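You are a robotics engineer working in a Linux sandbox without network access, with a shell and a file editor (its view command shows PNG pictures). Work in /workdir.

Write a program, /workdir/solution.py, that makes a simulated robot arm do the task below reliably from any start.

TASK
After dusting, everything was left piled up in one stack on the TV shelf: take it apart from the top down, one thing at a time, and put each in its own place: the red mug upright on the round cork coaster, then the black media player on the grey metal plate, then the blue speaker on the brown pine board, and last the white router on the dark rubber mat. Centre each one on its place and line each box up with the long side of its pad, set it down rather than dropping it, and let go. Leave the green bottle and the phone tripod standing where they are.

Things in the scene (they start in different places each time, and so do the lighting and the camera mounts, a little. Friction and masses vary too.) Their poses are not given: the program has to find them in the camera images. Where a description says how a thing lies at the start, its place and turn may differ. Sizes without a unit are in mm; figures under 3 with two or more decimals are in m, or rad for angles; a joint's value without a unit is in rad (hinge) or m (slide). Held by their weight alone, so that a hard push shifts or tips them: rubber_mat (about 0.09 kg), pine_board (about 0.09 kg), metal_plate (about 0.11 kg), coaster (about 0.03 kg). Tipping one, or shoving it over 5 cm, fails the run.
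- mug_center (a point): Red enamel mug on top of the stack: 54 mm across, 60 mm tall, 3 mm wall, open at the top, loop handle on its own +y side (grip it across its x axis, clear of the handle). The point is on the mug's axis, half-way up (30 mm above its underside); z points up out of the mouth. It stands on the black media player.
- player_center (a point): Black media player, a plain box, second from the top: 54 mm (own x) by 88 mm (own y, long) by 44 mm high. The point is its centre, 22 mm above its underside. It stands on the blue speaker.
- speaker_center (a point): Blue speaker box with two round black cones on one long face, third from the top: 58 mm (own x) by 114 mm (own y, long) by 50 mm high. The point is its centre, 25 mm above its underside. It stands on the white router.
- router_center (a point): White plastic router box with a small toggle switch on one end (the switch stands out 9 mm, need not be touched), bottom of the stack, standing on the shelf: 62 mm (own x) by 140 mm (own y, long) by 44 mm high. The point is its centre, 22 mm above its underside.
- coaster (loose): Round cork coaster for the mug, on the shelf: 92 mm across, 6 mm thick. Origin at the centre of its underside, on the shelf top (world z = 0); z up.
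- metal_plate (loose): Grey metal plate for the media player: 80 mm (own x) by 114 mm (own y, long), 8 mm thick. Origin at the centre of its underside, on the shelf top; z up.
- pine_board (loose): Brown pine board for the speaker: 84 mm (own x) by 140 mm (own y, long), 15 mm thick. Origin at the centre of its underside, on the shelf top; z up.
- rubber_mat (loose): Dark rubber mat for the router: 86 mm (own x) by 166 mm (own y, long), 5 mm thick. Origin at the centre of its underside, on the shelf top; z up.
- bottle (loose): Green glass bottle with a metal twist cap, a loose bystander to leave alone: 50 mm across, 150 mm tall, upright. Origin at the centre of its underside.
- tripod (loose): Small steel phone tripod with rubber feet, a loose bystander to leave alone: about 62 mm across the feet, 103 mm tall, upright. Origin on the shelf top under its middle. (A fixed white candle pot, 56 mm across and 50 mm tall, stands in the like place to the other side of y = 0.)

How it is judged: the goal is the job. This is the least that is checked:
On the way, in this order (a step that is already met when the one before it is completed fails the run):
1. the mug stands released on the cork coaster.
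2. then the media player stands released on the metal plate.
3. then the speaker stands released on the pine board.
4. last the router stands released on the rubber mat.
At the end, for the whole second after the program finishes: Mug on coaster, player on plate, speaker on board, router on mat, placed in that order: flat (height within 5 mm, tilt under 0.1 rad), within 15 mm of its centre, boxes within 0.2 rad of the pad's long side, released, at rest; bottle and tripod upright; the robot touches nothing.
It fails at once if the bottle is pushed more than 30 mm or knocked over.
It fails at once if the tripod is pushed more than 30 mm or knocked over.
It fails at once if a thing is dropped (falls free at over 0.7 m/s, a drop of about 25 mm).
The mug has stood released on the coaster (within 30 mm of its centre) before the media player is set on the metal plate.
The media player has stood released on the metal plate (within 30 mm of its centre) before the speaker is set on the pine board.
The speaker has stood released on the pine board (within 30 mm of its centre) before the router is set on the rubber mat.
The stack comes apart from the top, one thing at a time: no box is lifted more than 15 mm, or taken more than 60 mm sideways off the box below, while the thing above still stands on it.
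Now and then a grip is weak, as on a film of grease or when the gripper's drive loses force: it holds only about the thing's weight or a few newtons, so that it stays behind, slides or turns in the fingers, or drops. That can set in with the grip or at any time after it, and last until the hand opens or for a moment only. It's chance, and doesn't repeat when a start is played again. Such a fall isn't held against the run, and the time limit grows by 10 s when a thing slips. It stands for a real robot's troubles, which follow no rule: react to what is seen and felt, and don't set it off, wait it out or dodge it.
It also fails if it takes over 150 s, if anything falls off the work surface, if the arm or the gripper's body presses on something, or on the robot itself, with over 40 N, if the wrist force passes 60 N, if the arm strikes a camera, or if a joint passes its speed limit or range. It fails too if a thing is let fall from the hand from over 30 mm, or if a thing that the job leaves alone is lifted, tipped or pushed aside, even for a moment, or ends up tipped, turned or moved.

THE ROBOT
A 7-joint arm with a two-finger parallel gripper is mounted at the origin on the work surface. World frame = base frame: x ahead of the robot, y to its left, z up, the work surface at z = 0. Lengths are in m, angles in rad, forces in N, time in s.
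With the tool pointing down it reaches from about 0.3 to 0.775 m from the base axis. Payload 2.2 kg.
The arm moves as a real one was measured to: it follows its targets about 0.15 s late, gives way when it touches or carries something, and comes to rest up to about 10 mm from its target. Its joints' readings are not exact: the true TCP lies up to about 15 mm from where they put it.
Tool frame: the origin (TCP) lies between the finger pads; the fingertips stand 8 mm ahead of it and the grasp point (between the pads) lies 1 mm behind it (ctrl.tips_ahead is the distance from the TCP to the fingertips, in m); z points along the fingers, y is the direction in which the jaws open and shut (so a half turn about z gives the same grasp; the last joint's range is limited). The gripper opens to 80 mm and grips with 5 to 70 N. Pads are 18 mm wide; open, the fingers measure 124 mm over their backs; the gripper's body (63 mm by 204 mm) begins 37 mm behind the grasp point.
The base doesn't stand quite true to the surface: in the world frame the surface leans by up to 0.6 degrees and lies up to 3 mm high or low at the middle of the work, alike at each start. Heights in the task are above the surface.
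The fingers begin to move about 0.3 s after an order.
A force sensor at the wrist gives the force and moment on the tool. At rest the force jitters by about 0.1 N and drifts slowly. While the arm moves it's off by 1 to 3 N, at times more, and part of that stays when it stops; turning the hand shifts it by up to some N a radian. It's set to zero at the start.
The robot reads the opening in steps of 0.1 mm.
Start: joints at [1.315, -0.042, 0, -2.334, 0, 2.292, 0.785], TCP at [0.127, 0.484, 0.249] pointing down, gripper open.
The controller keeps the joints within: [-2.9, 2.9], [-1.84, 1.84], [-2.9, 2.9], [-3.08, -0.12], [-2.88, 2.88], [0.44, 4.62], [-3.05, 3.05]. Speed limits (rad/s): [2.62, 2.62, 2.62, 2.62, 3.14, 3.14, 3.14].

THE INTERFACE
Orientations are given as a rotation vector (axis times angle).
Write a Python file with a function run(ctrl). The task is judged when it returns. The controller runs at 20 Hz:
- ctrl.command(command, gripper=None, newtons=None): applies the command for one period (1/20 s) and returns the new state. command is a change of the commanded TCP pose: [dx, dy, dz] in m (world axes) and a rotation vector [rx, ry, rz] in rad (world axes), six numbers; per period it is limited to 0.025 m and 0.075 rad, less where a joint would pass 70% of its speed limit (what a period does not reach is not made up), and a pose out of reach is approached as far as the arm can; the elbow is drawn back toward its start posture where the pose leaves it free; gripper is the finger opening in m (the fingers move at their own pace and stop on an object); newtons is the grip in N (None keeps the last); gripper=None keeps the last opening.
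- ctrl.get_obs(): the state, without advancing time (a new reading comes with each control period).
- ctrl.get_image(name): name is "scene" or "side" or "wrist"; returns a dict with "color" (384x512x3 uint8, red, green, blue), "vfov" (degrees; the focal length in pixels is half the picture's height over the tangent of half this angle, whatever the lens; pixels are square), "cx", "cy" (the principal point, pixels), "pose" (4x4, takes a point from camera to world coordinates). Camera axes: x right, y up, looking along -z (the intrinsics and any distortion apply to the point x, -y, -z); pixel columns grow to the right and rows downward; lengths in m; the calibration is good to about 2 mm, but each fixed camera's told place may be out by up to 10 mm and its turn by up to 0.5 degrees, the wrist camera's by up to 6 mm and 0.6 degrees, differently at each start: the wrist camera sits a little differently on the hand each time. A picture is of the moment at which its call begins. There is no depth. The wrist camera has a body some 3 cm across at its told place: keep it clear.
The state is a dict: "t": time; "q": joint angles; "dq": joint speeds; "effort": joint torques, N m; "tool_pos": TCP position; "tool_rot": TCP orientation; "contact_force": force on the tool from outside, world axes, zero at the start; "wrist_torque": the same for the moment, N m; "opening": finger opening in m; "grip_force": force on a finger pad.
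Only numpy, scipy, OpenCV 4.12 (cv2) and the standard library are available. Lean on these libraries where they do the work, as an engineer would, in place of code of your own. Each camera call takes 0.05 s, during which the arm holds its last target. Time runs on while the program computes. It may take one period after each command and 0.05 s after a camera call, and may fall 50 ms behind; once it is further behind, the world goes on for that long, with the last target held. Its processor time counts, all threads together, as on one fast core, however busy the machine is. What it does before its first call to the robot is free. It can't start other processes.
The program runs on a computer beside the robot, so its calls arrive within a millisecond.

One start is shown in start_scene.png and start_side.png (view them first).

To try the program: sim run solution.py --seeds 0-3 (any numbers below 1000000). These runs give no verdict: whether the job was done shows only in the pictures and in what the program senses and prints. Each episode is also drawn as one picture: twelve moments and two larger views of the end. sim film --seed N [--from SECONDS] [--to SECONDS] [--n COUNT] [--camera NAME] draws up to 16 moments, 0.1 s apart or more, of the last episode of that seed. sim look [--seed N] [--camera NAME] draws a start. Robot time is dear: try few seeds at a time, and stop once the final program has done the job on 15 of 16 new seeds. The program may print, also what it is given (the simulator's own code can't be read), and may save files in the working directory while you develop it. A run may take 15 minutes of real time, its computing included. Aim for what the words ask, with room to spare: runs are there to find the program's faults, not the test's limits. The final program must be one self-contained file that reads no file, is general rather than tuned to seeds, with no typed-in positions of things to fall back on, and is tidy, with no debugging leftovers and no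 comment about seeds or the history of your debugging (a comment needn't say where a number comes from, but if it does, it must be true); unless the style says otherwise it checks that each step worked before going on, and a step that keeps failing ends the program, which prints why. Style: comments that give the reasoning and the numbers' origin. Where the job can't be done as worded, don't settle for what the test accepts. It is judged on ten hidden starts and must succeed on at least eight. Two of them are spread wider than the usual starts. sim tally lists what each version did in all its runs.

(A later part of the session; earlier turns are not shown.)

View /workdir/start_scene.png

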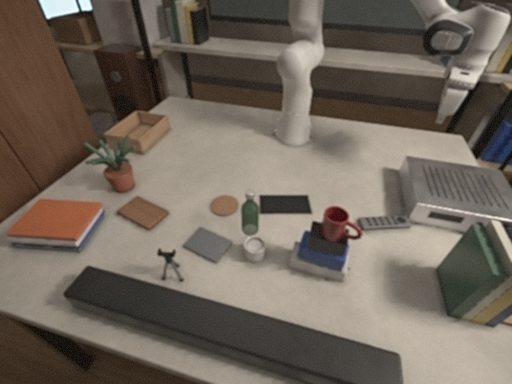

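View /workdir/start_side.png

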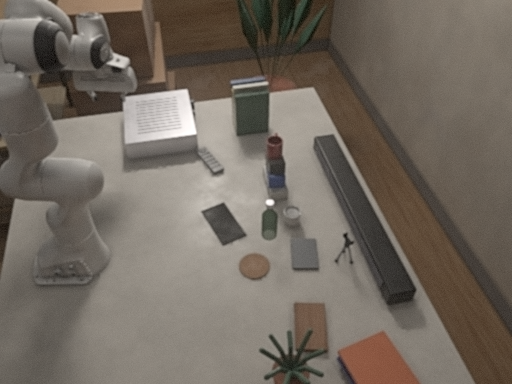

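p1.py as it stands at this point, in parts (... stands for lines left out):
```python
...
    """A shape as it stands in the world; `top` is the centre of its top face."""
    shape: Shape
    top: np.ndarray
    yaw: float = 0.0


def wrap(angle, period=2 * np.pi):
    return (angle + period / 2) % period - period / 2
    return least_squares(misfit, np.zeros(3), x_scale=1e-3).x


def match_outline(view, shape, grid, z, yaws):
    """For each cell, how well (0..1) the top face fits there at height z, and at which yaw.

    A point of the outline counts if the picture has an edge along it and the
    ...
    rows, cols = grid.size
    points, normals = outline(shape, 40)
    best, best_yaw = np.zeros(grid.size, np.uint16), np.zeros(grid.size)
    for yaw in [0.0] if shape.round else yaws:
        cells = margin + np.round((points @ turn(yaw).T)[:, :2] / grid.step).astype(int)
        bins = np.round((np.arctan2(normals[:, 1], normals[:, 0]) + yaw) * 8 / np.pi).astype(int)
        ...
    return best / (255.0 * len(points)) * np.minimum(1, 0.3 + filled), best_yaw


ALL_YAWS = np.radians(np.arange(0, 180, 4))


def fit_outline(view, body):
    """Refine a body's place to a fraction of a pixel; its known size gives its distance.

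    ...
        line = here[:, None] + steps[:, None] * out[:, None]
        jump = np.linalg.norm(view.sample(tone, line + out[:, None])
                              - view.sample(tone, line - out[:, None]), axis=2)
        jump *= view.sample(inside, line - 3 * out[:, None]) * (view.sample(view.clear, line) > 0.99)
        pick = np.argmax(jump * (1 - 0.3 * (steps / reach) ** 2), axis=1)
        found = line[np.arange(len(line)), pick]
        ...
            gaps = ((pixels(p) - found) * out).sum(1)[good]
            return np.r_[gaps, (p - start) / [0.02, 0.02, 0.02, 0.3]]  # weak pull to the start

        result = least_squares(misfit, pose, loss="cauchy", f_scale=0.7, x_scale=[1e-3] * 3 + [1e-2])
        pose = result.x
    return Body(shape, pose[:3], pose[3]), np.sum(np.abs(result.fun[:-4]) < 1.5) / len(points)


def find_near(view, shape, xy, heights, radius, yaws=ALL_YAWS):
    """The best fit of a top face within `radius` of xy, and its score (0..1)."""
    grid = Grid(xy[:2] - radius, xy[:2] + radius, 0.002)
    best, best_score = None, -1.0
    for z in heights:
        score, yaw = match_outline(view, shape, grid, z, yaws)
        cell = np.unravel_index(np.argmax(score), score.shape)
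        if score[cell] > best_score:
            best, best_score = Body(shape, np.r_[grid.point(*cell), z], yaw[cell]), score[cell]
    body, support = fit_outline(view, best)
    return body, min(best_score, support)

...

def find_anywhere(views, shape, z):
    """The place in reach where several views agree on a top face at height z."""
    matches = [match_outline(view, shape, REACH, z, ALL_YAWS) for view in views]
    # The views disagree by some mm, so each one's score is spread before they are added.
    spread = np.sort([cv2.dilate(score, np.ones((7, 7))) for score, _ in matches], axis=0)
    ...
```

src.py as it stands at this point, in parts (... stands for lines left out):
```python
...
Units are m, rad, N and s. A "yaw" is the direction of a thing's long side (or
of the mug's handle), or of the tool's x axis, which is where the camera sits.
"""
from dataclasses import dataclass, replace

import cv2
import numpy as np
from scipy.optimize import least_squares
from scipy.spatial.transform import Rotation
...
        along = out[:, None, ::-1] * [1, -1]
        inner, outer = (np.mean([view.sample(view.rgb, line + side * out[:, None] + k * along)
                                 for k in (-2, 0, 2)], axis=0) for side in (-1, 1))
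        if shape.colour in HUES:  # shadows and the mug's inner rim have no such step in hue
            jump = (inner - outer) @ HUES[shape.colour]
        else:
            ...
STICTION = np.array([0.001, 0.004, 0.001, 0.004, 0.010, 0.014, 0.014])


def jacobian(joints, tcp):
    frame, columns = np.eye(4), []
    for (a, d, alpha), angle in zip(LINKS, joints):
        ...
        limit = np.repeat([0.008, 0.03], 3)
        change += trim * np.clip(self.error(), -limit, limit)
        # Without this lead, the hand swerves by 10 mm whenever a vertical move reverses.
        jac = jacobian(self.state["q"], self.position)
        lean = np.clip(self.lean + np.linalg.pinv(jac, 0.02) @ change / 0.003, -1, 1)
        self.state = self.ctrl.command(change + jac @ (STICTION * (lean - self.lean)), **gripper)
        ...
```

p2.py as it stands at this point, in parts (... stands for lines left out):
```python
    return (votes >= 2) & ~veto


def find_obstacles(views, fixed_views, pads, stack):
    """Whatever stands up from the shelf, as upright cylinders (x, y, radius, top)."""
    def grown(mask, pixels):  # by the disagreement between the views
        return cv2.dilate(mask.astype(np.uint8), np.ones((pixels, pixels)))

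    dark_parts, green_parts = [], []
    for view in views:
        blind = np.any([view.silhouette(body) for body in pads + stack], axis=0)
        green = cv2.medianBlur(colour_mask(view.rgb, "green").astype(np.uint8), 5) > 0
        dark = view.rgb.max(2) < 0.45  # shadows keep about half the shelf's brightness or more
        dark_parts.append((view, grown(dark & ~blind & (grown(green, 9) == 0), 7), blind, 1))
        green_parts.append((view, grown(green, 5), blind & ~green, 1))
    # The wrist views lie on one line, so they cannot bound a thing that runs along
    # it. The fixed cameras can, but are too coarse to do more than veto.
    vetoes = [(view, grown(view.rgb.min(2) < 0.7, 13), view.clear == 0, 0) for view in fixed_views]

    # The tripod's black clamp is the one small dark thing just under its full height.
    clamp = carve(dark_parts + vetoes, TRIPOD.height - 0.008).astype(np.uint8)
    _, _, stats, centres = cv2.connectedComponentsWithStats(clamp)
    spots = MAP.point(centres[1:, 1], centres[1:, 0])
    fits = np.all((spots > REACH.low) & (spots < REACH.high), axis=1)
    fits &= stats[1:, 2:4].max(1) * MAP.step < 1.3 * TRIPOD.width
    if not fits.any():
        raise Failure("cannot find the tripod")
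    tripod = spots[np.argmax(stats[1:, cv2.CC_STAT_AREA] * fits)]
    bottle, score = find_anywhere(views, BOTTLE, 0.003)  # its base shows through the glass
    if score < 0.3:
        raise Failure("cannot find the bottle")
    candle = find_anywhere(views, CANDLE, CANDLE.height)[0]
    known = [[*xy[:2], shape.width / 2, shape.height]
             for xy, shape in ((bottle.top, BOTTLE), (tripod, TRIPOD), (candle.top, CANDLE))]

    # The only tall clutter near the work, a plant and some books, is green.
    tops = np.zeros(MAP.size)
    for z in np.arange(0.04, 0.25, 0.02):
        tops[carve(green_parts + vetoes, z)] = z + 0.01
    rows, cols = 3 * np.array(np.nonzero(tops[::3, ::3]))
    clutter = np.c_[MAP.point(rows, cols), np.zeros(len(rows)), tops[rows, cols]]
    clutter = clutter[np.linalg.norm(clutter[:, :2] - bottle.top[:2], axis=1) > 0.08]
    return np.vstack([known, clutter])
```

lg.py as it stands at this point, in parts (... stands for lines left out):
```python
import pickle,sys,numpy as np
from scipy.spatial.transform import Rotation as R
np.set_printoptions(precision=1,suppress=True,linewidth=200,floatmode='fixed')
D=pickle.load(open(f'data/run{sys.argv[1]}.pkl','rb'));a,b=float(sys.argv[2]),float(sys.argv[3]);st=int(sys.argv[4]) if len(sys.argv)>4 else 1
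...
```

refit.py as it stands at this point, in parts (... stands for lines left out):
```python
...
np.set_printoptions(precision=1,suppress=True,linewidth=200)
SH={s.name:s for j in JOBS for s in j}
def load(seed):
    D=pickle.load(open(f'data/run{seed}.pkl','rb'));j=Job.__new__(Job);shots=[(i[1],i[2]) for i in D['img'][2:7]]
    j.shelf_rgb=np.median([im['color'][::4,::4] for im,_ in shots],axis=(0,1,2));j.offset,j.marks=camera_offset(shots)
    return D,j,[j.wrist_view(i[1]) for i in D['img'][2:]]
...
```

```bash
cd /workdir; python3 lg.py 6 70 71.5 2; python3 - <<'E'
s=open('src.py').read()
def rep(a,b):
    global s
    assert s.count(a)>=1,a
    s=s.replace(a,b)
def between(a,b,new):
    global s
    i=s.index(a);j=s.index(b,i) if b else len(s);s=s[:i]+new+s[j:]
rep('''    yaw: float = 0.0
''','''    yaw: float = 0.0
    seen_from: float = None  # the hand's yaw at the close look that measured it
''')
rep("def fit_outline(view, body):","def fit_outline(view, body, z_range):")
between("        if shape.colour in HUES:","        jump *= view.sample(inside",'''        change = np.sqrt(outer) - np.sqrt(inner)
        jump = np.linalg.norm(change, axis=2)
        if shape.colour in HUES:  # shadows and the mug's inner rim have no step in hue
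            hue = np.maximum((inner - outer) @ HUES[shape.colour], 0)
            jump *= (hue / (hue.max(1, keepdims=True) + 0.02)) ** 2
        elif shape is PLATE:  # as dark as its own shadow, but a little bluer
            jump = np.hypot(jump, 4 * np.maximum(change @ [1, 0, -1], 0))
''')
rep('''        result = least_squares(misfit, pose, loss="cauchy", f_scale=0.7, x_scale=[1e-3] * 3 + [1e-2])
''','''        bounds = np.array([[-np.inf, np.inf]] * 4)
        bounds[2] = z_range[0] - 1e-4, z_range[1] + 1e-4
        result = least_squares(misfit, pose, bounds=bounds.T, loss="cauchy", f_scale=0.7,
                               x_scale=[1e-3, 1e-3, 1e-3, 1e-2])
''')
rep("body, support = fit_outline(view, best)","body, support = fit_outline(view, best, (min(heights), max(heights)))")
rep("radius, yaws=ALL_YAWS):","radius):")
rep("match_outline(view, shape, grid, z, yaws)\n        cell","match_outline(view, shape, grid, z)\n        cell")
rep("def match_outline(view, shape, grid, z, yaws):","def match_outline(view, shape, grid, z):")
rep("else yaws:","else np.radians(np.arange(0, 180, 4)):")
rep("match_outline(view, shape, REACH, z, ALL_YAWS)","match_outline(view, shape, REACH, z)")
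rep("ALL_YAWS = np.radians(np.arange(0, 180, 4))\n","")
between("def find_obstacles","def handle_yaw",'''def grown(mask, pixels):
    return cv2.dilate(mask.astype(np.uint8), np.ones((pixels, pixels)))


def dark_mask(view):
    return view.rgb.max(2) < 0.45  # shadows keep about half the shelf's brightness or more


def find_tripod(views, vetoes, known):
    """The tripod's black clamp is the one small dark thing just under its full height."""
    evidence = []
    for view in views:
        blind = np.any([view.silhouette(body) for body in known], axis=0)
        green = cv2.medianBlur(colour_mask(view.rgb, "green").astype(np.uint8), 5)
        evidence.append((view, grown(dark_mask(view) & ~blind & (grown(green, 9) == 0), 7), blind, 1))
    clamp = carve(evidence + vetoes, CLAMP_HEIGHT).astype(np.uint8)
    _, _, stats, centres = cv2.connectedComponentsWithStats(clamp)
    spots = MAP.point(centres[1:, 1], centres[1:, 0])
    fits = np.all((spots > REACH.low) & (spots < REACH.high), axis=1)
    fits &= stats[1:, 2:4].max(1) * MAP.step < 1.3 * TRIPOD.width
    if not fits.any():
        raise Failure("cannot find the tripod")
    return Body(TRIPOD, np.r_[spots[np.argmax(stats[1:, cv2.CC_STAT_AREA] * fits)], TRIPOD.height])


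def tripod_cylinders(view, tripod, level):
    """The tripod as seen from right above: its flat clamp as it is turned, over a cone of legs."""
    grid = Grid(tripod.top[:2] - 0.05, tripod.top[:2] + 0.05, 0.001)
    dark = view.rectify(dark_mask(view).astype(np.uint8), grid, CLAMP_HEIGHT + level)
    dark = cv2.morphologyEx(dark, cv2.MORPH_OPEN, np.ones((4, 4)))
    count, labels, stats, centres = cv2.connectedComponentsWithStats(dark)
    middle = np.linalg.norm(centres - np.array(grid.size) / 2, axis=1) < 22
    fits = [k for k in range(1, count) if middle[k] and 25 < stats[k, 2:4].max() < 62]
    if not fits:  # keep to the survey's place, with room for its error
        return np.array([[*tripod.top[:2], TRIPOD.width / 2, TRIPOD.height]])
    cells = grid.point(*np.nonzero(labels == max(fits, key=lambda k: stats[k, cv2.CC_STAT_AREA])))
    centre = cells.mean(0)
    axis = np.linalg.svd(cells - centre, full_matrices=False)[2]
    half_length, half_width = np.abs((cells - centre) @ axis.T).max(0)
    clamp = [[*(centre + k * (half_length - 0.6 * half_width) * axis[0]), 1.15 * half_width, TRIPOD.height]
             for k in np.linspace(-1, 1, 5)]
    return np.array(clamp + [[*centre, 0.020, 0.070], [*centre, TRIPOD.width / 2 + 0.002, 0.035]])


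def find_clutter(views, vetoes, known):
    """The bulky coloured or dark things round the work, as columns (x, y, radius, top).

    Thin things are left out: the plant's leaves overhang the work, and brushing one does no harm.
    """
    evidence = []
    for view in views:
        blind = np.any([view.silhouette(body) for body in known], axis=0)
        r, _, b = cv2.split(view.rgb)
        green = cv2.medianBlur(colour_mask(view.rgb, "green").astype(np.uint8), 5) > 0
        solid = ((green | dark_mask(view) | (r > 1.25 * b)) & ~blind).astype(np.uint8)
        solid = cv2.morphologyEx(solid, cv2.MORPH_CLOSE, np.ones((3, 3)))
        solid = cv2.morphologyEx(solid, cv2.MORPH_OPEN, cv2.getStructuringElement(cv2.MORPH_ELLIPSE, (21, 21)))
        evidence.append((view, grown(solid, 3), blind, 1))
    tops = np.zeros(MAP.size)
    for z in np.arange(0.02, 0.23, 0.015):
        tops[carve(evidence + vetoes, z)] = z + 0.007
    rows, cols = 3 * np.array(np.nonzero(tops[::3, ::3]))
    return np.c_[MAP.point(rows, cols), np.full(len(rows), 0.006), tops[rows, cols]]


''')
rep("JOBS = (","CLAMP_HEIGHT = 0.095  # the middle of the black phone clamp on top of the tripod\nJOBS = (")
between("# The upright hand as boxes","def cylinders",'''# The hand's parts in the tool frame: (x from, x to, half y, from, to up the hand from the TCP).
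# Fingers and body are from the robot's description. The camera is at its told place, taken
# with its 30 mm body, 6 mm of error and a bracket. The wrist above is a generous guess.
HAND_PARTS = ((-0.010, 0.010, 0.062, -0.008, 0.038),
              (-0.032, 0.032, 0.102, 0.038, 0.110),
              (0.030, 0.100, 0.022, 0.063, 0.110),
              (-0.055, 0.055, 0.055, 0.110, 0.250))
HANDLE_REACH = 0.060  # from the mug's axis, as measured in the wrist pictures


@cache
def hand_boxes(pitch, parts=HAND_PARTS):
    """The pitched hand, cut into upright boxes: (centre x, half x, half y, underside above the TCP)."""
    boxes = []
    for x0, x1, half_y, h0, h1 in parts:
        x, h = (a.ravel() for a in np.meshgrid(np.linspace(x0, x1, 40), np.linspace(h0, h1, 40)))
        x, h = x * np.cos(pitch) - h * np.sin(pitch), x * np.sin(pitch) + h * np.cos(pitch)
        cuts = np.linspace(x.min(), x.max(), 2 if pitch == 0 else 2 + int(np.ptp(x) / 0.012))
        for a, b in zip(cuts, cuts[1:]):
            boxes.append([(a + b) / 2, (b - a) / 2, half_y, h[(x >= a) & (x <= b)].min()])
    return np.array(boxes)


''')
rep("from dataclasses import dataclass, replace\n","from dataclasses import dataclass, replace\nfrom functools import cache\nfrom itertools import product\n")
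rep("return np.hypot(np.maximum(x, 0), np.maximum(y, 0)) - obstacles[:, 2]","return np.where((x > 0) & (y > 0), np.hypot(x, y), np.maximum(x, y)) - obstacles[:, 2]")
rep("np.maximum(side, above)).min()","np.maximum(side, above)).min(initial=1)")
rep("0).max((1, 2))","0).max((1, 2), initial=0)")
rep('''def safe_heights''','''def nearby(obstacles, xy, distance):
    return obstacles[np.linalg.norm(obstacles[:, :2] - xy[:2], axis=1) < distance]


def safe_heights''')
rep("0.4 rad inside its range","0.25 rad inside its range");rep("< 2.65]","< 2.8]")
rep('''            need = np.maximum(safe_heights(poses, boxes, obstacles), floor)
''','''            close = obstacles[cdist(poses[:, :2], obstacles[:, :2]).min(0) < 0.2]
            need = np.maximum(safe_heights(poses, boxes, close), floor)
''')
rep("side_gaps(poses, carried, obstacles).min((1, 2))","side_gaps(poses, carried, close).min((1, 2), initial=1)")
rep("from scipy.spatial.transform","from scipy.spatial.distance import cdist\nfrom scipy.spatial.transform")
between("def jacobian","class Arm",'''JOINT_RANGE = np.array([[-2.9, 2.9], [-1.84, 1.84], [-2.9, 2.9], [-3.08, -0.12],
                        [-2.88, 2.88], [0.44, 4.62], [-3.05, 3.05]])


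def kinematics(joints):
    """The TCP's position, its orientation and the Jacobian."""
    frame, frames = np.eye(4), []
    for (a, d, alpha), angle in zip(LINKS, joints):
        ca, sa, c, s = np.cos(alpha), np.sin(alpha), np.cos(angle), np.sin(angle)
        frame = frame @ [[c, -s, 0, a], [s * ca, c * ca, -sa, -d * sa], [s * sa, c * sa, ca, d * ca], [0, 0, 0, 1]]
        frames.append(frame)
    axes, origins = np.array(frames)[:, :3, 2], np.array(frames)[:, :3, 3]
    tcp = origins[-1] + 0.2112 * axes[-1]
    return tcp, frame[:3, :3] @ turn(-np.pi / 4), np.hstack([np.cross(axes, tcp - origins), axes]).T


def reachable(pose):
    """Whether the arm can take a pose with its joints clear of their limits and its elbow bent."""
    joints = np.array([np.arctan2(pose[1], pose[0]), 0.3, 0, -2.0, 0, 2.3, wrist_angle(pose, pose[3])])
    free = [0, 1, 3, 4, 5, 6]  # the controller keeps the third joint near zero
    goal = orientation(pose)
    for _ in range(20):
        tcp, rotation, jac = kinematics(joints)
        error = np.r_[pose[:3] - tcp, (goal * Rotation.from_matrix(rotation).inv()).as_rotvec()]
        if np.abs(error).max() < 1e-3:
            return joints[3] < -0.8 and np.all(np.abs(joints - JOINT_RANGE.mean(1)) < np.ptp(JOINT_RANGE, axis=1) / 2 - 0.15)
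        joints[free] += np.clip(np.linalg.lstsq(jac[:, free], error, rcond=0.01)[0], -0.4, 0.4)
    return False


''')
rep('jac = jacobian(self.state["q"], self.position)','jac = kinematics(self.state["q"])[2]')
open('head.py','w').write(s[:s.index("# ---------------------------------------------------------------- the job")])
E
cat > tail.py <<'E'
# ---------------------------------------------------------------- the job

OPEN = 0.080
GRIP_FORCE = 50  # ample for loads of 1.5 to 4 N, even when held off their middle
SIDEWAYS = 0.1 * np.array([1, 1, 0, 1, 1, 1])  # trim for vertical moves, which may end in contact
CAMERA_IN_TOOL = np.array([0.0785, 0, -0.0842])  # its told place
CAMERA_TILT = 0.366  # its told pose looks back toward the fingers by this much
LOOK_PITCH = 0.2  # brings the spot under the camera well into the picture


@dataclass
class Hold:
    """One way to move a thing."""
    pick: np.ndarray  # hand poses
    place: np.ndarray
    load: np.ndarray  # the thing as a box that moves with the hand
    room: float  # the least clearance from the bottle and the tripod


def hand_centre(pose):
    return pose[:3] - orientation(pose).apply([0, 0, 0.05])


def differs(yaw, body):
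    """Whether a body still needs a look from this side. Errors cancel only from the same side."""
    return body.seen_from is None or abs(wrap(yaw - body.seen_from)) > 1.1


class Job:
    def __init__(self, ctrl):
        self.ctrl, self.arm = ctrl, Arm(ctrl)
        self.bodies = {}  # the latest estimate for each thing and pad
        self.stacked = [thing for thing, _ in JOBS]  # those not yet touched
        self.levels = []  # the shelf's height, as each close look found it
        self.bumps = []  # where the hand has met something that is not on the map
        self.falls = []  # where things have fallen

    def say(self, text):
        print(f"{self.arm.state['t']:6.1f} s  {text}")

    @property
    def level(self):
        return np.median(self.levels) if self.levels else 0.0

    # ---- looking

    def shoot(self):
        state = self.ctrl.get_obs()
        return self.ctrl.get_image("wrist"), state

    def wrist_view(self, image):
        # The exposure changes from picture to picture, but the shelf fills most of each.
        brightness = np.percentile(image["color"][:270:4, ::4, 1], 60)
        view = View(image, self.shelf_rgb * brightness / self.shelf_rgb[1], self.offset)
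        left, right, top = (int(mark) for mark in self.marks)
        for finger in ([[left + 4, top - 5], [left - 55, top - 5], [0, top + 35], [0, 384], [left + 4, 384]],
                       [[right - 4, top - 5], [right + 55, top - 5], [512, top + 35], [512, 384], [right - 4, 384]]):
            cv2.fillConvexPoly(view.clear, np.array(finger), 0)
        return view

    def sweep(self):
        """Pictures looking straight down from five places that cover all the arm's reach."""
        arm = self.arm
        route = [arm.shifted(max(0, 0.33 - arm.pose[2]))]  # above the stack and the clutter
        shots = []
        for y in np.linspace(0.36, -0.36, 5) * (1 if arm.pose[1] > 0 else -1):
            arm.follow(route + [[0.48, y, 0.51, 0, CAMERA_TILT]], 0.4)
            arm.wait(0.25)
            shots.append(self.shoot())
            route = []
        return shots

    def survey(self):
        """Find everything to within about 10 mm."""
        fixed = [self.ctrl.get_image(name) for name in ("scene", "side")]
        shots = self.sweep()
        self.map_shelf(fixed, shots)
        self.inspect_bystanders()

    def map_shelf(self, fixed, shots):
        self.shelf_rgb = np.median([image["color"][::4, ::4] for image, _ in shots], axis=(0, 1, 2))
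        self.offset, self.marks = camera_offset(shots)
        views = [self.wrist_view(image) for image, _ in shots]
        bodies = self.bodies
        # The bottle is found by its base, which shows through the glass.
        heights = {MUG: sum(thing.height for thing, _ in JOBS), BOTTLE: 0.003}
        for shape in (MUG, MAT, BOARD, COASTER, PLATE, BOTTLE, CANDLE):
            z = heights.get(shape, shape.height)
            bodies[shape], score = find_anywhere(views, shape, z, avoid=bodies.values())
            self.say(f"{shape.name} {bodies[shape].top} {score:.2f}")  # DBG
            if score < 0.3:
                raise Failure(f"cannot find the {shape.name}")
        bodies[BOTTLE].top[2] = BOTTLE.height
        mug = bodies[MUG]
        mug.yaw = handle_yaw(min(views, key=lambda view: abs(view.centre[1] - mug.top[1])), mug) or 0.0
        # Until a box is uncovered, all that is known is that it lies under the mug.
        for above, below in zip(self.stacked, self.stacked[1:]):
            bodies[below] = Body(below, bodies[above].top - [0, 0, above.height], mug.yaw)

        # The wrist views lie on one line, so they cannot bound a thing that runs along
        # it. The fixed cameras can, but are too coarse to do more than rule places out.
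        vetoes = []
        for image in fixed:
            raw = View(image, (1, 1, 1))
            view = View(image, np.median(raw.rectify(raw.rgb, REACH, 0), axis=(0, 1)))
            vetoes.append((view, grown(view.rgb.min(2) < 0.7, 11), view.clear == 0, 0))
        known = [replace(body, shape=replace(shape, width=shape.length, round=True)) if shape in self.stacked else body
                 for shape, body in bodies.items()]
        bodies[TRIPOD] = find_tripod(views, vetoes, known)
        self.clutter = np.vstack([find_clutter(views, vetoes, known), cylinders(bodies[CANDLE])])
        self.bystanders = np.vstack([cylinders(bodies[BOTTLE]), cylinders(bodies[TRIPOD])])
        self.say(f"tripod {bodies[TRIPOD].top} clutter {len(self.clutter)}")  # DBG

    def inspect_bystanders(self):
        """The hand may have to pass within 10 mm of these two, so they get close looks as well."""
        tripod, bottle = self.bodies[TRIPOD], self.bodies[BOTTLE]
        view = self.view_from_above(tripod, 0, 0.17)
        legs = tripod_cylinders(view, tripod, self.level)
        DBG.append((view, Body(TRIPOD, np.r_[legs[-1, :2], 0.095])))  # DBG
        # From above, the bottle's outline is that of its shoulder, at two thirds of its height.
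        view = self.view_from_above(bottle, 0, 0.17)
        shoulder, score = find_near(view, BOTTLE, bottle.top, np.linspace(0.075, 0.125, 6), 0.025)
        DBG.append((view, shoulder))  # DBG
        self.say(f"tripod {legs[[0, -1]].ravel()} {(legs[-1, :2] - tripod.top[:2]) * 1000} bottle {shoulder.top} {score:.2f} {(shoulder.top - bottle.top) * 1000}")  # DBG
        if score > 0.4:
            bottle.top[:2] = shoulder.top[:2]
        self.bystanders = np.vstack([cylinders(bottle), legs])

    def obstacle_groups(self, without):
        """The bystanders, the things that have been moved (but one), the clutter and the stack."""
        lift = [0, 0, 0, self.level]
        moved = [cylinders(self.bodies[s]) for s, _ in JOBS if s is not without and s not in self.stacked]
        stack = [[*self.bodies[s].top[:2], s.length / 2 + 0.015, self.bodies[s].top[2]]
                 for s in self.stacked if s is not without]
        return (self.bystanders + lift, np.vstack(moved + [np.empty((0, 4))]),
                self.clutter + lift, np.reshape(stack, (-1, 4)))

    def obstacles(self, without=None):
        return np.vstack(self.obstacle_groups(without))

    def travel(self, goal, speed, without=None):
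        """Move the empty hand over whatever is in the way, and down toward a pose as far as is safe."""
        start, obstacles = self.arm.pose, self.obstacles(without)
        boxes = np.vstack([hand_boxes(round(pose[4], 2)) for pose in (start, goal)])
        route = plan_route(start, goal, boxes, obstacles, min(start[2], goal[2]))
        end = goal.copy()
        end[2] = max(goal[2], safe_heights(goal[None], hand_boxes(round(goal[4], 2)), obstacles)[0])
        self.arm.follow(np.vstack([route, end]), speed)

    def view_from_above(self, body, yaw, distance):
        """A picture taken from over the body's top face, so that its sides are hidden."""
        options = usable_yaws(body.top, yaw, np.pi / 2 if body.shape.round else np.pi)
        for option in sorted(options, key=lambda y: abs(y - yaw)):
            pose = np.array([0, 0, 0, option, LOOK_PITCH])
            ahead = 0 if body.shape.round else body.shape.length / 5  # keeps its far end clear of the fingers
            pose[:3] = body.top + turn(option) @ [ahead, 0, distance] - orientation(pose).apply(CAMERA_IN_TOOL)
            if reachable(pose):
                self.travel(pose, 0.35)
                self.arm.settle(0.008)
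                return self.wrist_view(self.shoot()[0])
        raise Failure(f"the {body.shape.name} is out of reach")

    def measure(self, guess, yaw, slack):
        """Measure a body whose height is known to within `slack`; None if it is not there."""
        shape, side = guess.shape, yaw
        heights = guess.top[2] + np.linspace(-slack, slack, 1 + int(np.ceil(slack / 0.003)))
        # A pad is viewed from the same place as the thing on it will be, so the two compare well.
        distance = 0.17 + sum(thing.height for thing, pad in JOBS if pad is shape)
        for _ in range(3):
            view = self.view_from_above(guess, side, distance)
            body, score = find_near(view, shape, guess.top, heights, 0.04)
            self.say(f"{shape.name} {body.top} {body.yaw:.2f} {score:.2f} moved {(body.top - guess.top) * 1000} from {view.centre[2] - body.top[2]:.2f}")  # DBG
            DBG.append((view, body))  # DBG
            if score < 0.4:
                return None
            under_camera = turn(-body.yaw) @ (view.centre - body.top)
            good = np.all(np.abs(under_camera[:2]) < np.array([shape.length, shape.width]) / 2 - 0.003)
            if shape is MUG:
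                body.yaw = handle_yaw(view, body)
                if body.yaw is None:
                    body.yaw, good, side = guess.yaw, False, side + 1.0
            elif not shape.round:
                twist = wrap(body.yaw - side, np.pi)
                good, side = good and abs(twist) < 0.8, side + twist
            if good:
                return replace(body, seen_from=yaw)
            guess = body
        return None

    def search(self, shape):
        """Find a thing that is not where it was expected, starting from its last known place."""
        guess = self.bodies[shape]
        view = self.view_from_above(guess, self.arm.pose[3], 0.30)
        supports = [self.level, self.level + BOARD.height] + [self.bodies[s].top[2] for s in self.stacked if s is not shape]
        body, score = find_near(view, shape, guess.top, np.array(supports) + shape.height, 0.12)
        self.say(f"search {shape.name} {body.top} {body.yaw:.2f} {score:.2f}")  # DBG
        DBG.append((view, body))  # DBG
        found = self.measure(body, self.arm.pose[3], 0.015) if score > 0.35 else None
        if found is None:
            views = [self.wrist_view(image) for image, _ in self.sweep()]
            body, score = find_anywhere(views, shape, self.level + shape.height + 0.005)
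            found = self.measure(body, self.arm.pose[3], 0.015) if score > 0.3 else None
        if found is None:
            raise Failure(f"cannot find the {shape.name} standing upright")
        return found

    def look_at_pad(self, shape, yaw):
        guess = replace(self.bodies[shape], top=np.r_[self.bodies[shape].top[:2], self.level + shape.height])
        # The first look has to allow for the arm's whole height error, later ones for the shelf's lean.
        pad = self.measure(guess, yaw, 0.008 if self.levels else 0.018)
        if pad is None:
            raise Failure(f"cannot see the {shape.name} from close by")
        self.bodies[shape] = pad
        self.levels.append(pad.top[2] - shape.height)

    def look_at_thing(self, shape, yaw):
        guess = self.bodies[shape]
        if shape is MUG and shape in self.stacked:
            guess.top[2] = self.level + sum(thing.height for thing, _ in JOBS)
        thing = self.bodies[shape] = self.measure(guess, yaw, 0.008 if shape is MUG else 0.006) or self.search(shape)
        if shape in self.stacked:  # it tells roughly how the boxes under it lie
            for above, below in zip(self.stacked, self.stacked[1:]):
                self.bodies[below] = Body(below, self.bodies[above].top - [0, 0, above.height], thing.yaw)

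    # ---- handling

    def choose_hold(self, thing, pad):
        """The best way to grip the thing, given the room round it and round its pad.

        The plain choice is an upright hand and a deep grip at the middle. The grip is made
        shallower, moved along a box or pitched only to gain room for the hand's wide body.
        """
        shape = thing.shape
        if shape is MUG:  # up to 0.6 rad off the handle's line, the fingers still miss the handle
            picks = [(y, 2 * abs(a)) for a in (0, -0.3, 0.3, -0.6, 0.6) for y in usable_yaws(thing.top, thing.yaw + a)]
            places = [(y, 0) for y in usable_yaws(pad.top, 0, np.pi / 6)]
            shifts, pitches = [0], [0]
        else:
            picks = [(y, 0) for y in usable_yaws(thing.top, thing.yaw)]
            places = [(y, 0) for y in usable_yaws(pad.top, pad.yaw)]
            shifts = [s for s in np.arange(-4, 5) * 0.011 if abs(s) < shape.length / 2 - 0.018]
            pitches = [0, 0.2, 0.4, 0.6, -0.2, -0.4]
        groups = self.obstacle_groups(shape)[:3]  # the grip's depth sees to the stack below
        round_thing, round_pad = ([nearby(group, body.top, 0.25) for group in groups] for body in (thing, pad))

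        def rate(body, top, yaw, depth, shift, pitch, boxes, around):
            pose = np.r_[top + turn(yaw) @ [shift, 0, -depth], yaw, pitch]
            rooms = [clearance(pose, boxes, group) for group in around]
            # A nudge ruins a bystander and spoils a placed thing; clutter is fixed and can be felt.
            cost = sum(weight * (max(0, wanted - room) / 0.01) ** 2
                       for room, wanted, weight in zip(rooms, (0.020, 0.012, 0.012), (4, 3, 1.5)))
            cost += sum(8 * np.exp(-np.sum((hand_centre(pose) - bump)[:2] ** 2) / 0.025 ** 2) for bump in self.bumps)
            return cost + 0.8 * (body.seen_from is not None and differs(yaw, body)), pose, rooms[0]

        options = []
        # 24 mm deep leaves 12 mm under the fingertips and 14 mm under the hand's body.
        for depth, shift, pitch in product((0.024, 0.018, 0.012), shifts, pitches):
            load = np.array([[-shift, shape.length / 2, shape.width / 2, depth - shape.height]])
            upper = hand_boxes(pitch, HAND_PARTS[1:])
            if np.any((np.abs(upper[:, 0] + shift) < upper[:, 1] + shape.length / 2) & (upper[:, 3] < depth + 0.006)):
                continue  # the hand's body would land on the thing
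            boxes = hand_boxes(pitch)
            base = 100 * (0.024 - depth) + 2500 * shift ** 2 + 30 * abs(shift) + 2.5 * abs(pitch)
            for pick_yaw, skew in picks:
                pick_cost, pick, pick_room = rate(thing, thing.top, pick_yaw, depth, shift, pitch, boxes, round_thing)
                if shape is MUG:
                    extra = (HANDLE_REACH - shape.width / 2) / 2
                    load = np.array([[extra * np.sign(np.cos(thing.yaw - pick_yaw)), shape.width / 2 + extra,
                                      shape.width / 2, depth - shape.height]])
                for place_yaw, _ in places:
                    place_cost, place, place_room = rate(pad, pad.top + [0, 0, shape.height], place_yaw, depth, shift, pitch,
                                                         np.vstack([boxes, load]) if shape is MUG else boxes, round_pad)
                    turning = 0.15 * abs(pick_yaw - self.arm.pose[3]) + 0.3 * abs(place_yaw - pick_yaw)
                    options.append((base + skew + pick_cost + place_cost + turning,
                                    Hold(pick, place, load, min(pick_room, place_room))))
        for cost, hold in sorted(options, key=lambda option: option[0]):
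            if all(reachable(pose + [0, 0, dz, 0, 0]) for pose in (hold.pick, hold.place) for dz in (0, 0.08)):
                self.say(f"   hold {hold.pick} {hold.place} {hold.load[0]} room {hold.room * 1000:.0f} cost {cost:.1f}")  # DBG
                return hold
        raise Failure(f"the {shape.name} or its place is out of reach")

    def prepare(self, shape, pad_shape):
        """Settle on a hold, looking at the pad and the thing from the sides it calls for."""
        for _ in range(5):
            thing, pad = self.bodies[shape], self.bodies[pad_shape]
            hold = self.choose_hold(thing, pad)
            covered = np.linalg.norm((thing.top - pad.top)[:2]) < (shape.width + pad_shape.length) / 2
            if pad.seen_from is None or (differs(hold.place[3], pad) and not covered):
                self.look_at_pad(pad_shape, hold.place[3])
            elif differs(hold.pick[3], thing):
                self.look_at_thing(shape, hold.pick[3])
            else:
                break
        hold = self.choose_hold(self.bodies[shape], self.bodies[pad_shape])
        if hold.room < -0.003:  # the hand's corners are rounded, so a little overlap is not a touch
            raise Failure(f"no way to move the {shape.name} without touching the bottle or the tripod")
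        return hold

    def holding(self, shape):
        return abs(self.arm.state["opening"] - shape.width) < 0.006

    def pick(self, thing, hold):
        """Grip the thing and lift it a little; returns whether it came along."""
        arm, shape = self.arm, thing.shape
        self.travel(np.r_[hold.pick[:2], thing.top[2] + 0.025, hold.pick[3:]], 0.25, without=shape)
        arm.settle(0.003)
        free = arm.force
        if not arm.follow([hold.pick], 0.07, stop=lambda: np.linalg.norm(arm.force - free) > 6, trim=SIDEWAYS):
            arm.halt()
            short = arm.pose[2] + 0.002 - hold.pick[2]
            self.say(f"the hand met something {short * 1000:.0f} mm above its grip on the {shape.name}")
            if hold.pick[2] + short > thing.top[2] - 0.010:
                self.bumps.append(hand_centre(hold.pick))
                return False
            arm.follow([arm.shifted(0.002)], 0.02, ease=2)  # deep enough: grip it here
            hold.place[2] += short
            hold.load[0, 3] -= short
        arm.settle(0.002)
        empty = arm.wait(0.1)
        arm.grip(0, GRIP_FORCE)
        self.say(f"grip {arm.state['opening']:.4f} {arm.state['grip_force']:.1f} F {arm.force - empty} err {arm.error()[:3] * 1000}")  # DBG
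        self.shoot()  # DBG
        if not self.holding(shape):
            self.say(f"the fingers closed to {arm.state['opening'] * 1000:.0f} mm, which is not the {shape.name}")
            return False
        arm.follow([arm.shifted(0.026)], 0.08, trim=SIDEWAYS)
        self.say(f"lifted F {arm.wait(0.3) - empty}")  # DBG
        return self.holding(shape)

    def carry(self, shape, hold):
        """Bring the load over its pad; returns whether it is still in the hand."""
        arm = self.arm
        pads = np.vstack([cylinders(self.bodies[pad]) for _, pad in JOBS])
        floor = self.level + BOARD.height + 0.02 - hold.load[0, 3]  # 20 mm over the thickest pad
        boxes = np.vstack([hand_boxes(hold.pick[4]), hold.load])
        route = plan_route(arm.pose, hold.place, boxes, self.obstacles(shape), floor, hold.load, pads)
        self.say(f"route z {route[::3, 2]}")  # DBG
        if arm.follow(route, 0.22, stop=lambda: not self.holding(shape)):
            arm.settle(0.003)
        self.shoot()  # DBG
        return self.holding(shape)

    def set_down(self, hold):
        """Lower the load until the pad is felt to take its weight."""
        arm, place = self.arm, hold.place
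        free = arm.wait(0.15)
        # The last 12 mm are taken slowly, and a little more again is allowed for a wrong height.
        arm.follow([place + [0, 0, 0.012, 0, 0], place - [0, 0, 0.020, 0, 0]], [0.08, 0.02],
                   stop=lambda: arm.force[2] - free[2] > 3.5, trim=SIDEWAYS)
        self.say(f"touch at {(arm.position - place[:3]) * 1000} F {arm.force - free}")  # DBG

    def let_go(self):
        self.arm.grip(OPEN, GRIP_FORCE)
        self.arm.follow([self.arm.shifted(0.045)], 0.1, trim=SIDEWAYS)

    def transfer(self, shape, pad_shape):
        """One try at moving a thing to its pad. Ends with a look at where it is."""
        arm = self.arm
        hold = self.prepare(shape, pad_shape)
        thing, pad = self.bodies[shape], self.bodies[pad_shape]
        if shape in self.stacked:
            self.stacked.remove(shape)
        lost = False
        if self.pick(thing, hold):
            lost = not self.carry(shape, hold)
            if lost:
                self.say(f"the {shape.name} slipped out of the fingers")
                self.falls.append(arm.position)
                top = np.r_[arm.position[:2], self.level + shape.height]
            else:
                self.set_down(hold)
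                top = pad.top + [0, 0, shape.height]
            self.bodies[shape] = Body(shape, top, thing.yaw + arm.pose[3] - hold.pick[3])
        self.let_go()
        if lost:
            self.bodies[shape] = self.search(shape)
        else:
            self.look_at_thing(shape, arm.pose[3])

    def misplacement(self, shape, pad_shape):
        thing, pad = self.bodies[shape], self.bodies[pad_shape]
        return np.linalg.norm((thing.top - pad.top)[:2]), 0 if shape.round else abs(wrap(thing.yaw - pad.yaw, np.pi))

    def put(self, shape, pad_shape):
        """Put a thing on its pad, trying again until a look shows that it is there."""
        for tries in range(6):
            off, askew = self.misplacement(shape, pad_shape)
            # Half of what the task allows; more once time is too short for another try.
            share = 0.5 if self.arm.state["t"] < 120 else 0.8
            if off < share * 0.015 and askew < share * 0.2:
                self.say(f"the {shape.name} is on the {pad_shape.name}, {off * 1000:.1f} mm and {askew:.3f} rad off")
                return
            if tries < 5:
                self.transfer(shape, pad_shape)
        raise Failure(f"the {shape.name} is still not on the {pad_shape.name} after five tries")


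def run(ctrl):
    job = Job(ctrl)
    try:
        job.survey()
        for shape, pad_shape in JOBS:
            job.put(shape, pad_shape)
        job.say("done")
    except Failure as failure:
        job.say(f"giving up: {failure}")
E
python3 - <<'E'
s=open('/workdir/head.py').read()
s=s.replace('''    if shape is MUG:
        along, radii''','''    if shape in (BOTTLE, TRIPOD, CANDLE):
        along, radii = np.zeros(1), np.array([shape.width / 2])
    elif shape is MUG:
        along, radii''')
open('/workdir/src.py','w').write(s+open('/workdir/tail.py').read())
E
rm head.py tail.py p1.py p2.py p3.py off*.py
cat > offmap.py <<'E'
import pickle,sys,time,numpy as np,cv2
exec(open('src.py').read()); DBG=[]
np.set_printoptions(precision=3,suppress=True,linewidth=200)
class C:
    def __init__(s,o): s.o=o
    def get_obs(s): return s.o
def load(seed):
    D=pickle.load(open(f'data/run{seed}.pkl','rb'));j=Job(C(D['img'][0][2]));say=j.say;j.say=lambda t:None
    j.map_shelf([i[1] for i in D['img'][:2]],[(i[1],i[2]) for i in D['img'][2:7]]);j.say=say
    return D,j,[j.wrist_view(i[1]) for i in D['img'][2:]]
if __name__=='__main__':
  rows=[]
  for seed in sys.argv[1:]:
    t=time.process_time();D,j,V=load(seed);print(seed,time.process_time()-t,len(j.clutter))
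    I=np.zeros(MAP.size+(3,),np.float32)
    for k in (2,0,4):
        r=V[k].rectify(V[k].rgb*V[k].clear[...,None],MAP,0);m=I.sum(2)<.3;I[m]=r[m]
    I=cv2.resize(np.clip(I*150,0,255).astype(np.uint8)[...,::-1].copy(),None,fx=2,fy=2)
    for x,y,r,z in np.vstack([j.clutter,j.bystanders]):
        i,k=MAP.cell([x,y]);cv2.circle(I,(int(2*k),int(2*i)),max(2,int(r/.002)),cv2.applyColorMap(np.uint8([[z*1000]]),cv2.COLORMAP_JET)[0,0].tolist(),1)
    rows.append(I[::-1,::-1])
    SH={s.name:s for jb in JOBS for s in jb}
    seen=set()
    for _,_,n,top,yaw,c in D['fits']:
        if n in SH and n not in seen and n!='mug': seen.add(n);j.bodies[SH[n]]=Body(SH[n],top,yaw)
    for s,p in JOBS:
        t=time.process_time();j.choose_hold(j.bodies[s],j.bodies[p]);print(round(time.process_time()-t,2));j.stacked.remove(s);j.bodies[s]=Body(s,j.bodies[p].top+[0,0,s.height],j.bodies[p].yaw)
  while len(rows)%2: rows.append(0*rows[0])
  cv2.imwrite('m.png',np.vstack([np.hstack(rows[i:i+2]) for i in range(0,len(rows),2)]))
E
python3 offmap.py 2 3 4 5 6
```

View /workdir/m.png

```text
70.04 [513.1 213.3  18.0] lead [ 5.5  2.3 -2.0] rot [480.0  -0.8] F [0.4 0.3 0.2] M [ 0.0 -0.9  1.4] op 80.0 0.0 
70.14 [513.6 213.5  18.1] lead [ 4.8  2.1 -2.8] rot [480.3  -1.6] F [ 0.3 -0.3  0.5] M [ 0.9 -1.4  0.2] op 80.0 0.0 
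70.24 [513.8 213.5  18.2] lead [ 3.9  1.8 -4.3] rot [480.5  -1.9] F [0.1 0.1 0.3] M [-0.5  1.2 -0.5] op 80.0 0.0 
70.34 [513.6 213.4  17.8] lead [ 3.3  1.6 -5.2] rot [480.2  -1.2] F [ 0.3 -0.1  0.5] M [-0.4 -2.0  0.1] op 80.0 0.0 
70.44 [513.0 213.2  16.7] lead [ 3.3  1.6 -5.3] rot [478.6   0.8] F [-0.1 -0.1 -0.1] M [ 0.9 -1.5  0.1] op 80.0 0.0 
70.54 [512.3 213.0  15.2] lead [ 3.5  1.6 -4.8] rot [477.0   2.7] F [ 0.0 -0.3 -0.1] M [-0.1 -1.4  0.6] op 80.0 0.0 
70.64 [511.9 212.9  13.8] lead [ 3.5  1.6 -4.0] rot [475.7   3.5] F [-0.0  0.1 -0.1] M [-0.8 -1.2  0.9] op 80.0 0.0 
70.74 [511.9 212.9  13.4] lead [ 3.5  1.6 -3.7] rot [475.1   3.1] F [-2.0 -0.4  4.4] M [-28.5  37.0  -9.2] op 80.0 2.0 
70.84 [511.9 212.9  13.4] lead [ 3.5  1.6 -3.7] rot [474.6   3.1] F [-1.4 -0.4  4.1] M [-27.6  22.0  -8.0] op 80.0 1.9 
70.94 [511.9 213.0  13.4] lead [ 3.5  1.5 -3.7] rot [474.0   3.0] F [-1.4 -0.5  4.1] M [-28.4  18.1  -6.6] op 80.0 2.0 
71.04 [511.9 213.0  13.4] lead [ 3.5  1.5 -3.7] rot [473.4   2.8] F [-1.1 -0.4  3.9] M [-24.6  16.2  -6.0] op 80.0 1.9 
71.14 [512.4 212.0  13.5] lead [ 2.9  2.4 -3.7] rot [471.9   2.2] F [ 0.6 -0.5  0.7] M [-13.6  -7.1  -0.2] op 73.9 0.2 
71.24 [512.4 211.9  13.4] lead [ 2.9  2.5 -3.7] rot [471.0   2.3] F [ 0.3 -0.3  0.7] M [-10.6  -6.2   0.5] op 64.3 0.2 
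71.34 [512.4 212.1  13.4] lead [ 3.0  2.4 -3.7] rot [470.9   2.3] F [ 0.4 -0.6  1.0] M [-23.7 -10.7   2.1] op 61.8 40.0 
71.49 [512.4 212.2  13.4] lead [ 2.6  2.2 -2.6] rot [470.2   2.2] F [ 0.2 -0.6  1.5] M [-22.3  -6.8   2.6] op 61.8 39.9 
2 1.571181459 714
   0.0 s     hold [ 0.555 -0.141  0.174  0.312  0.   ] [0.432 0.143 0.052 1.047 0.   ] [-0.017  0.043  0.027 -0.036] room 24 cost 0.4
0.03
   0.0 s     hold [ 0.557 -0.133  0.112 -0.039  0.   ] [ 0.653  0.31   0.044 -1.481  0.   ] [-0.     0.044  0.027 -0.02 ] room 75 cost 0.6
0.06
   0.0 s     hold [ 0.56  -0.132  0.068  0.064  0.   ] [ 0.589 -0.329  0.044  1.365  0.   ] [-0.     0.057  0.029 -0.026] room 34 cost 0.6
0.1
   0.0 s     hold [ 0.53  -0.131  0.016 -0.042  0.   ] [ 0.546  0.055  0.026 -1.834  0.   ] [ 0.033  0.07   0.031 -0.02 ] room 13 cost 6.3
0.08
3 1.6876582190000002 421
   0.0 s     hold [ 0.528 -0.387  0.174  0.698  0.   ] [ 0.475 -0.146  0.041 -1.047  0.   ] [-0.017  0.043  0.027 -0.036] room 30 cost 1.2
0.03
   0.0 s     hold [ 0.546 -0.382  0.12   0.224 -0.4  ] [ 0.715  0.02   0.035 -1.305 -0.4  ] [-0.022  0.044  0.027 -0.026] room 72 cost 4.1
0.03
   0.0 s     hold [ 0.517 -0.387  0.072  0.18   0.4  ] [0.613 0.345 0.054 1.584 0.4  ] [ 0.011  0.057  0.029 -0.038] room 126 cost 11.7
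0.04
   0.0 s     hold [ 0.548 -0.382  0.012  0.155 -0.2  ] [ 0.548  0.073  0.026  1.375 -0.2  ] [-0.022  0.07   0.031 -0.02 ] room 72 cost 5.8
0.05
4 1.4890923790000006 476
   0.0 s     hold [ 0.405 -0.216  0.174  0.942  0.   ] [0.619 0.288 0.045 1.047 0.   ] [-0.017  0.043  0.027 -0.036] room 110 cost 0.1
0.04
   0.0 s     hold [ 0.414 -0.207  0.115  1.058  0.   ] [0.459 0.117 0.025 1.503 0.   ] [-0.     0.044  0.027 -0.02 ] room 61 cost 0.2
0.04
   0.0 s     hold [ 0.417 -0.209  0.062  1.065  0.   ] [ 0.562 -0.287  0.043  1.569  0.   ] [-0.     0.057  0.029 -0.026] room 56 cost 0.2
0.07
   0.0 s     hold [ 0.416 -0.208  0.016  1.06   0.   ] [0.66  0.007 0.029 1.389 0.   ] [-0.     0.07   0.031 -0.02 ] room 55 cost 0.1
0.08
5 1.49528821 578
   0.0 s     hold [0.654 0.264 0.174 2.692 0.   ] [ 0.623 -0.311  0.058  2.618  0.   ] [-0.017  0.043  0.027 -0.036] room 68 cost 0.2
0.04
   0.0 s     hold [0.656 0.264 0.115 2.769 0.2  ] [ 0.685 -0.08   0.038  1.779  0.2  ] [-0.     0.044  0.027 -0.02 ] room 23 cost 8.0
0.06
   0.0 s     hold [0.654 0.264 0.078 2.883 0.   ] [0.49  0.073 0.052 1.417 0.   ] [-0.     0.057  0.029 -0.038] room 13 cost 3.9
0.06
   0.0 s     hold [ 0.616  0.285  0.025  2.807 -0.4  ] [ 0.529 -0.154  0.033  1.301 -0.4  ] [-0.044  0.07   0.031 -0.026] room 22 cost 8.4
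0.08
6 1.5108454499999997 454
   0.0 s     hold [0.516 0.204 0.174 0.872 0.   ] [0.368 0.26  0.039 1.047 0.   ] [-0.017  0.043  0.027 -0.036] room 167 cost 0.1
0.03
   0.0 s     hold [0.51  0.204 0.111 0.466 0.2  ] [ 0.652 -0.267  0.042 -1.396  0.2  ] [-0.     0.044  0.027 -0.02 ] room 60 cost 1.6
0.05
   0.0 s     hold [0.512 0.21  0.064 0.488 0.   ] [0.694 0.07  0.044 1.79  0.   ] [-0.     0.057  0.029 -0.026] room 96 cost 0.5
0.05
   0.0 s     hold [0.512 0.213 0.012 0.479 0.   ] [ 0.438 -0.152  0.025 -1.66   0.   ] [-0.     0.07   0.031 -0.02 ] room 58 cost 0.8
0.07
```

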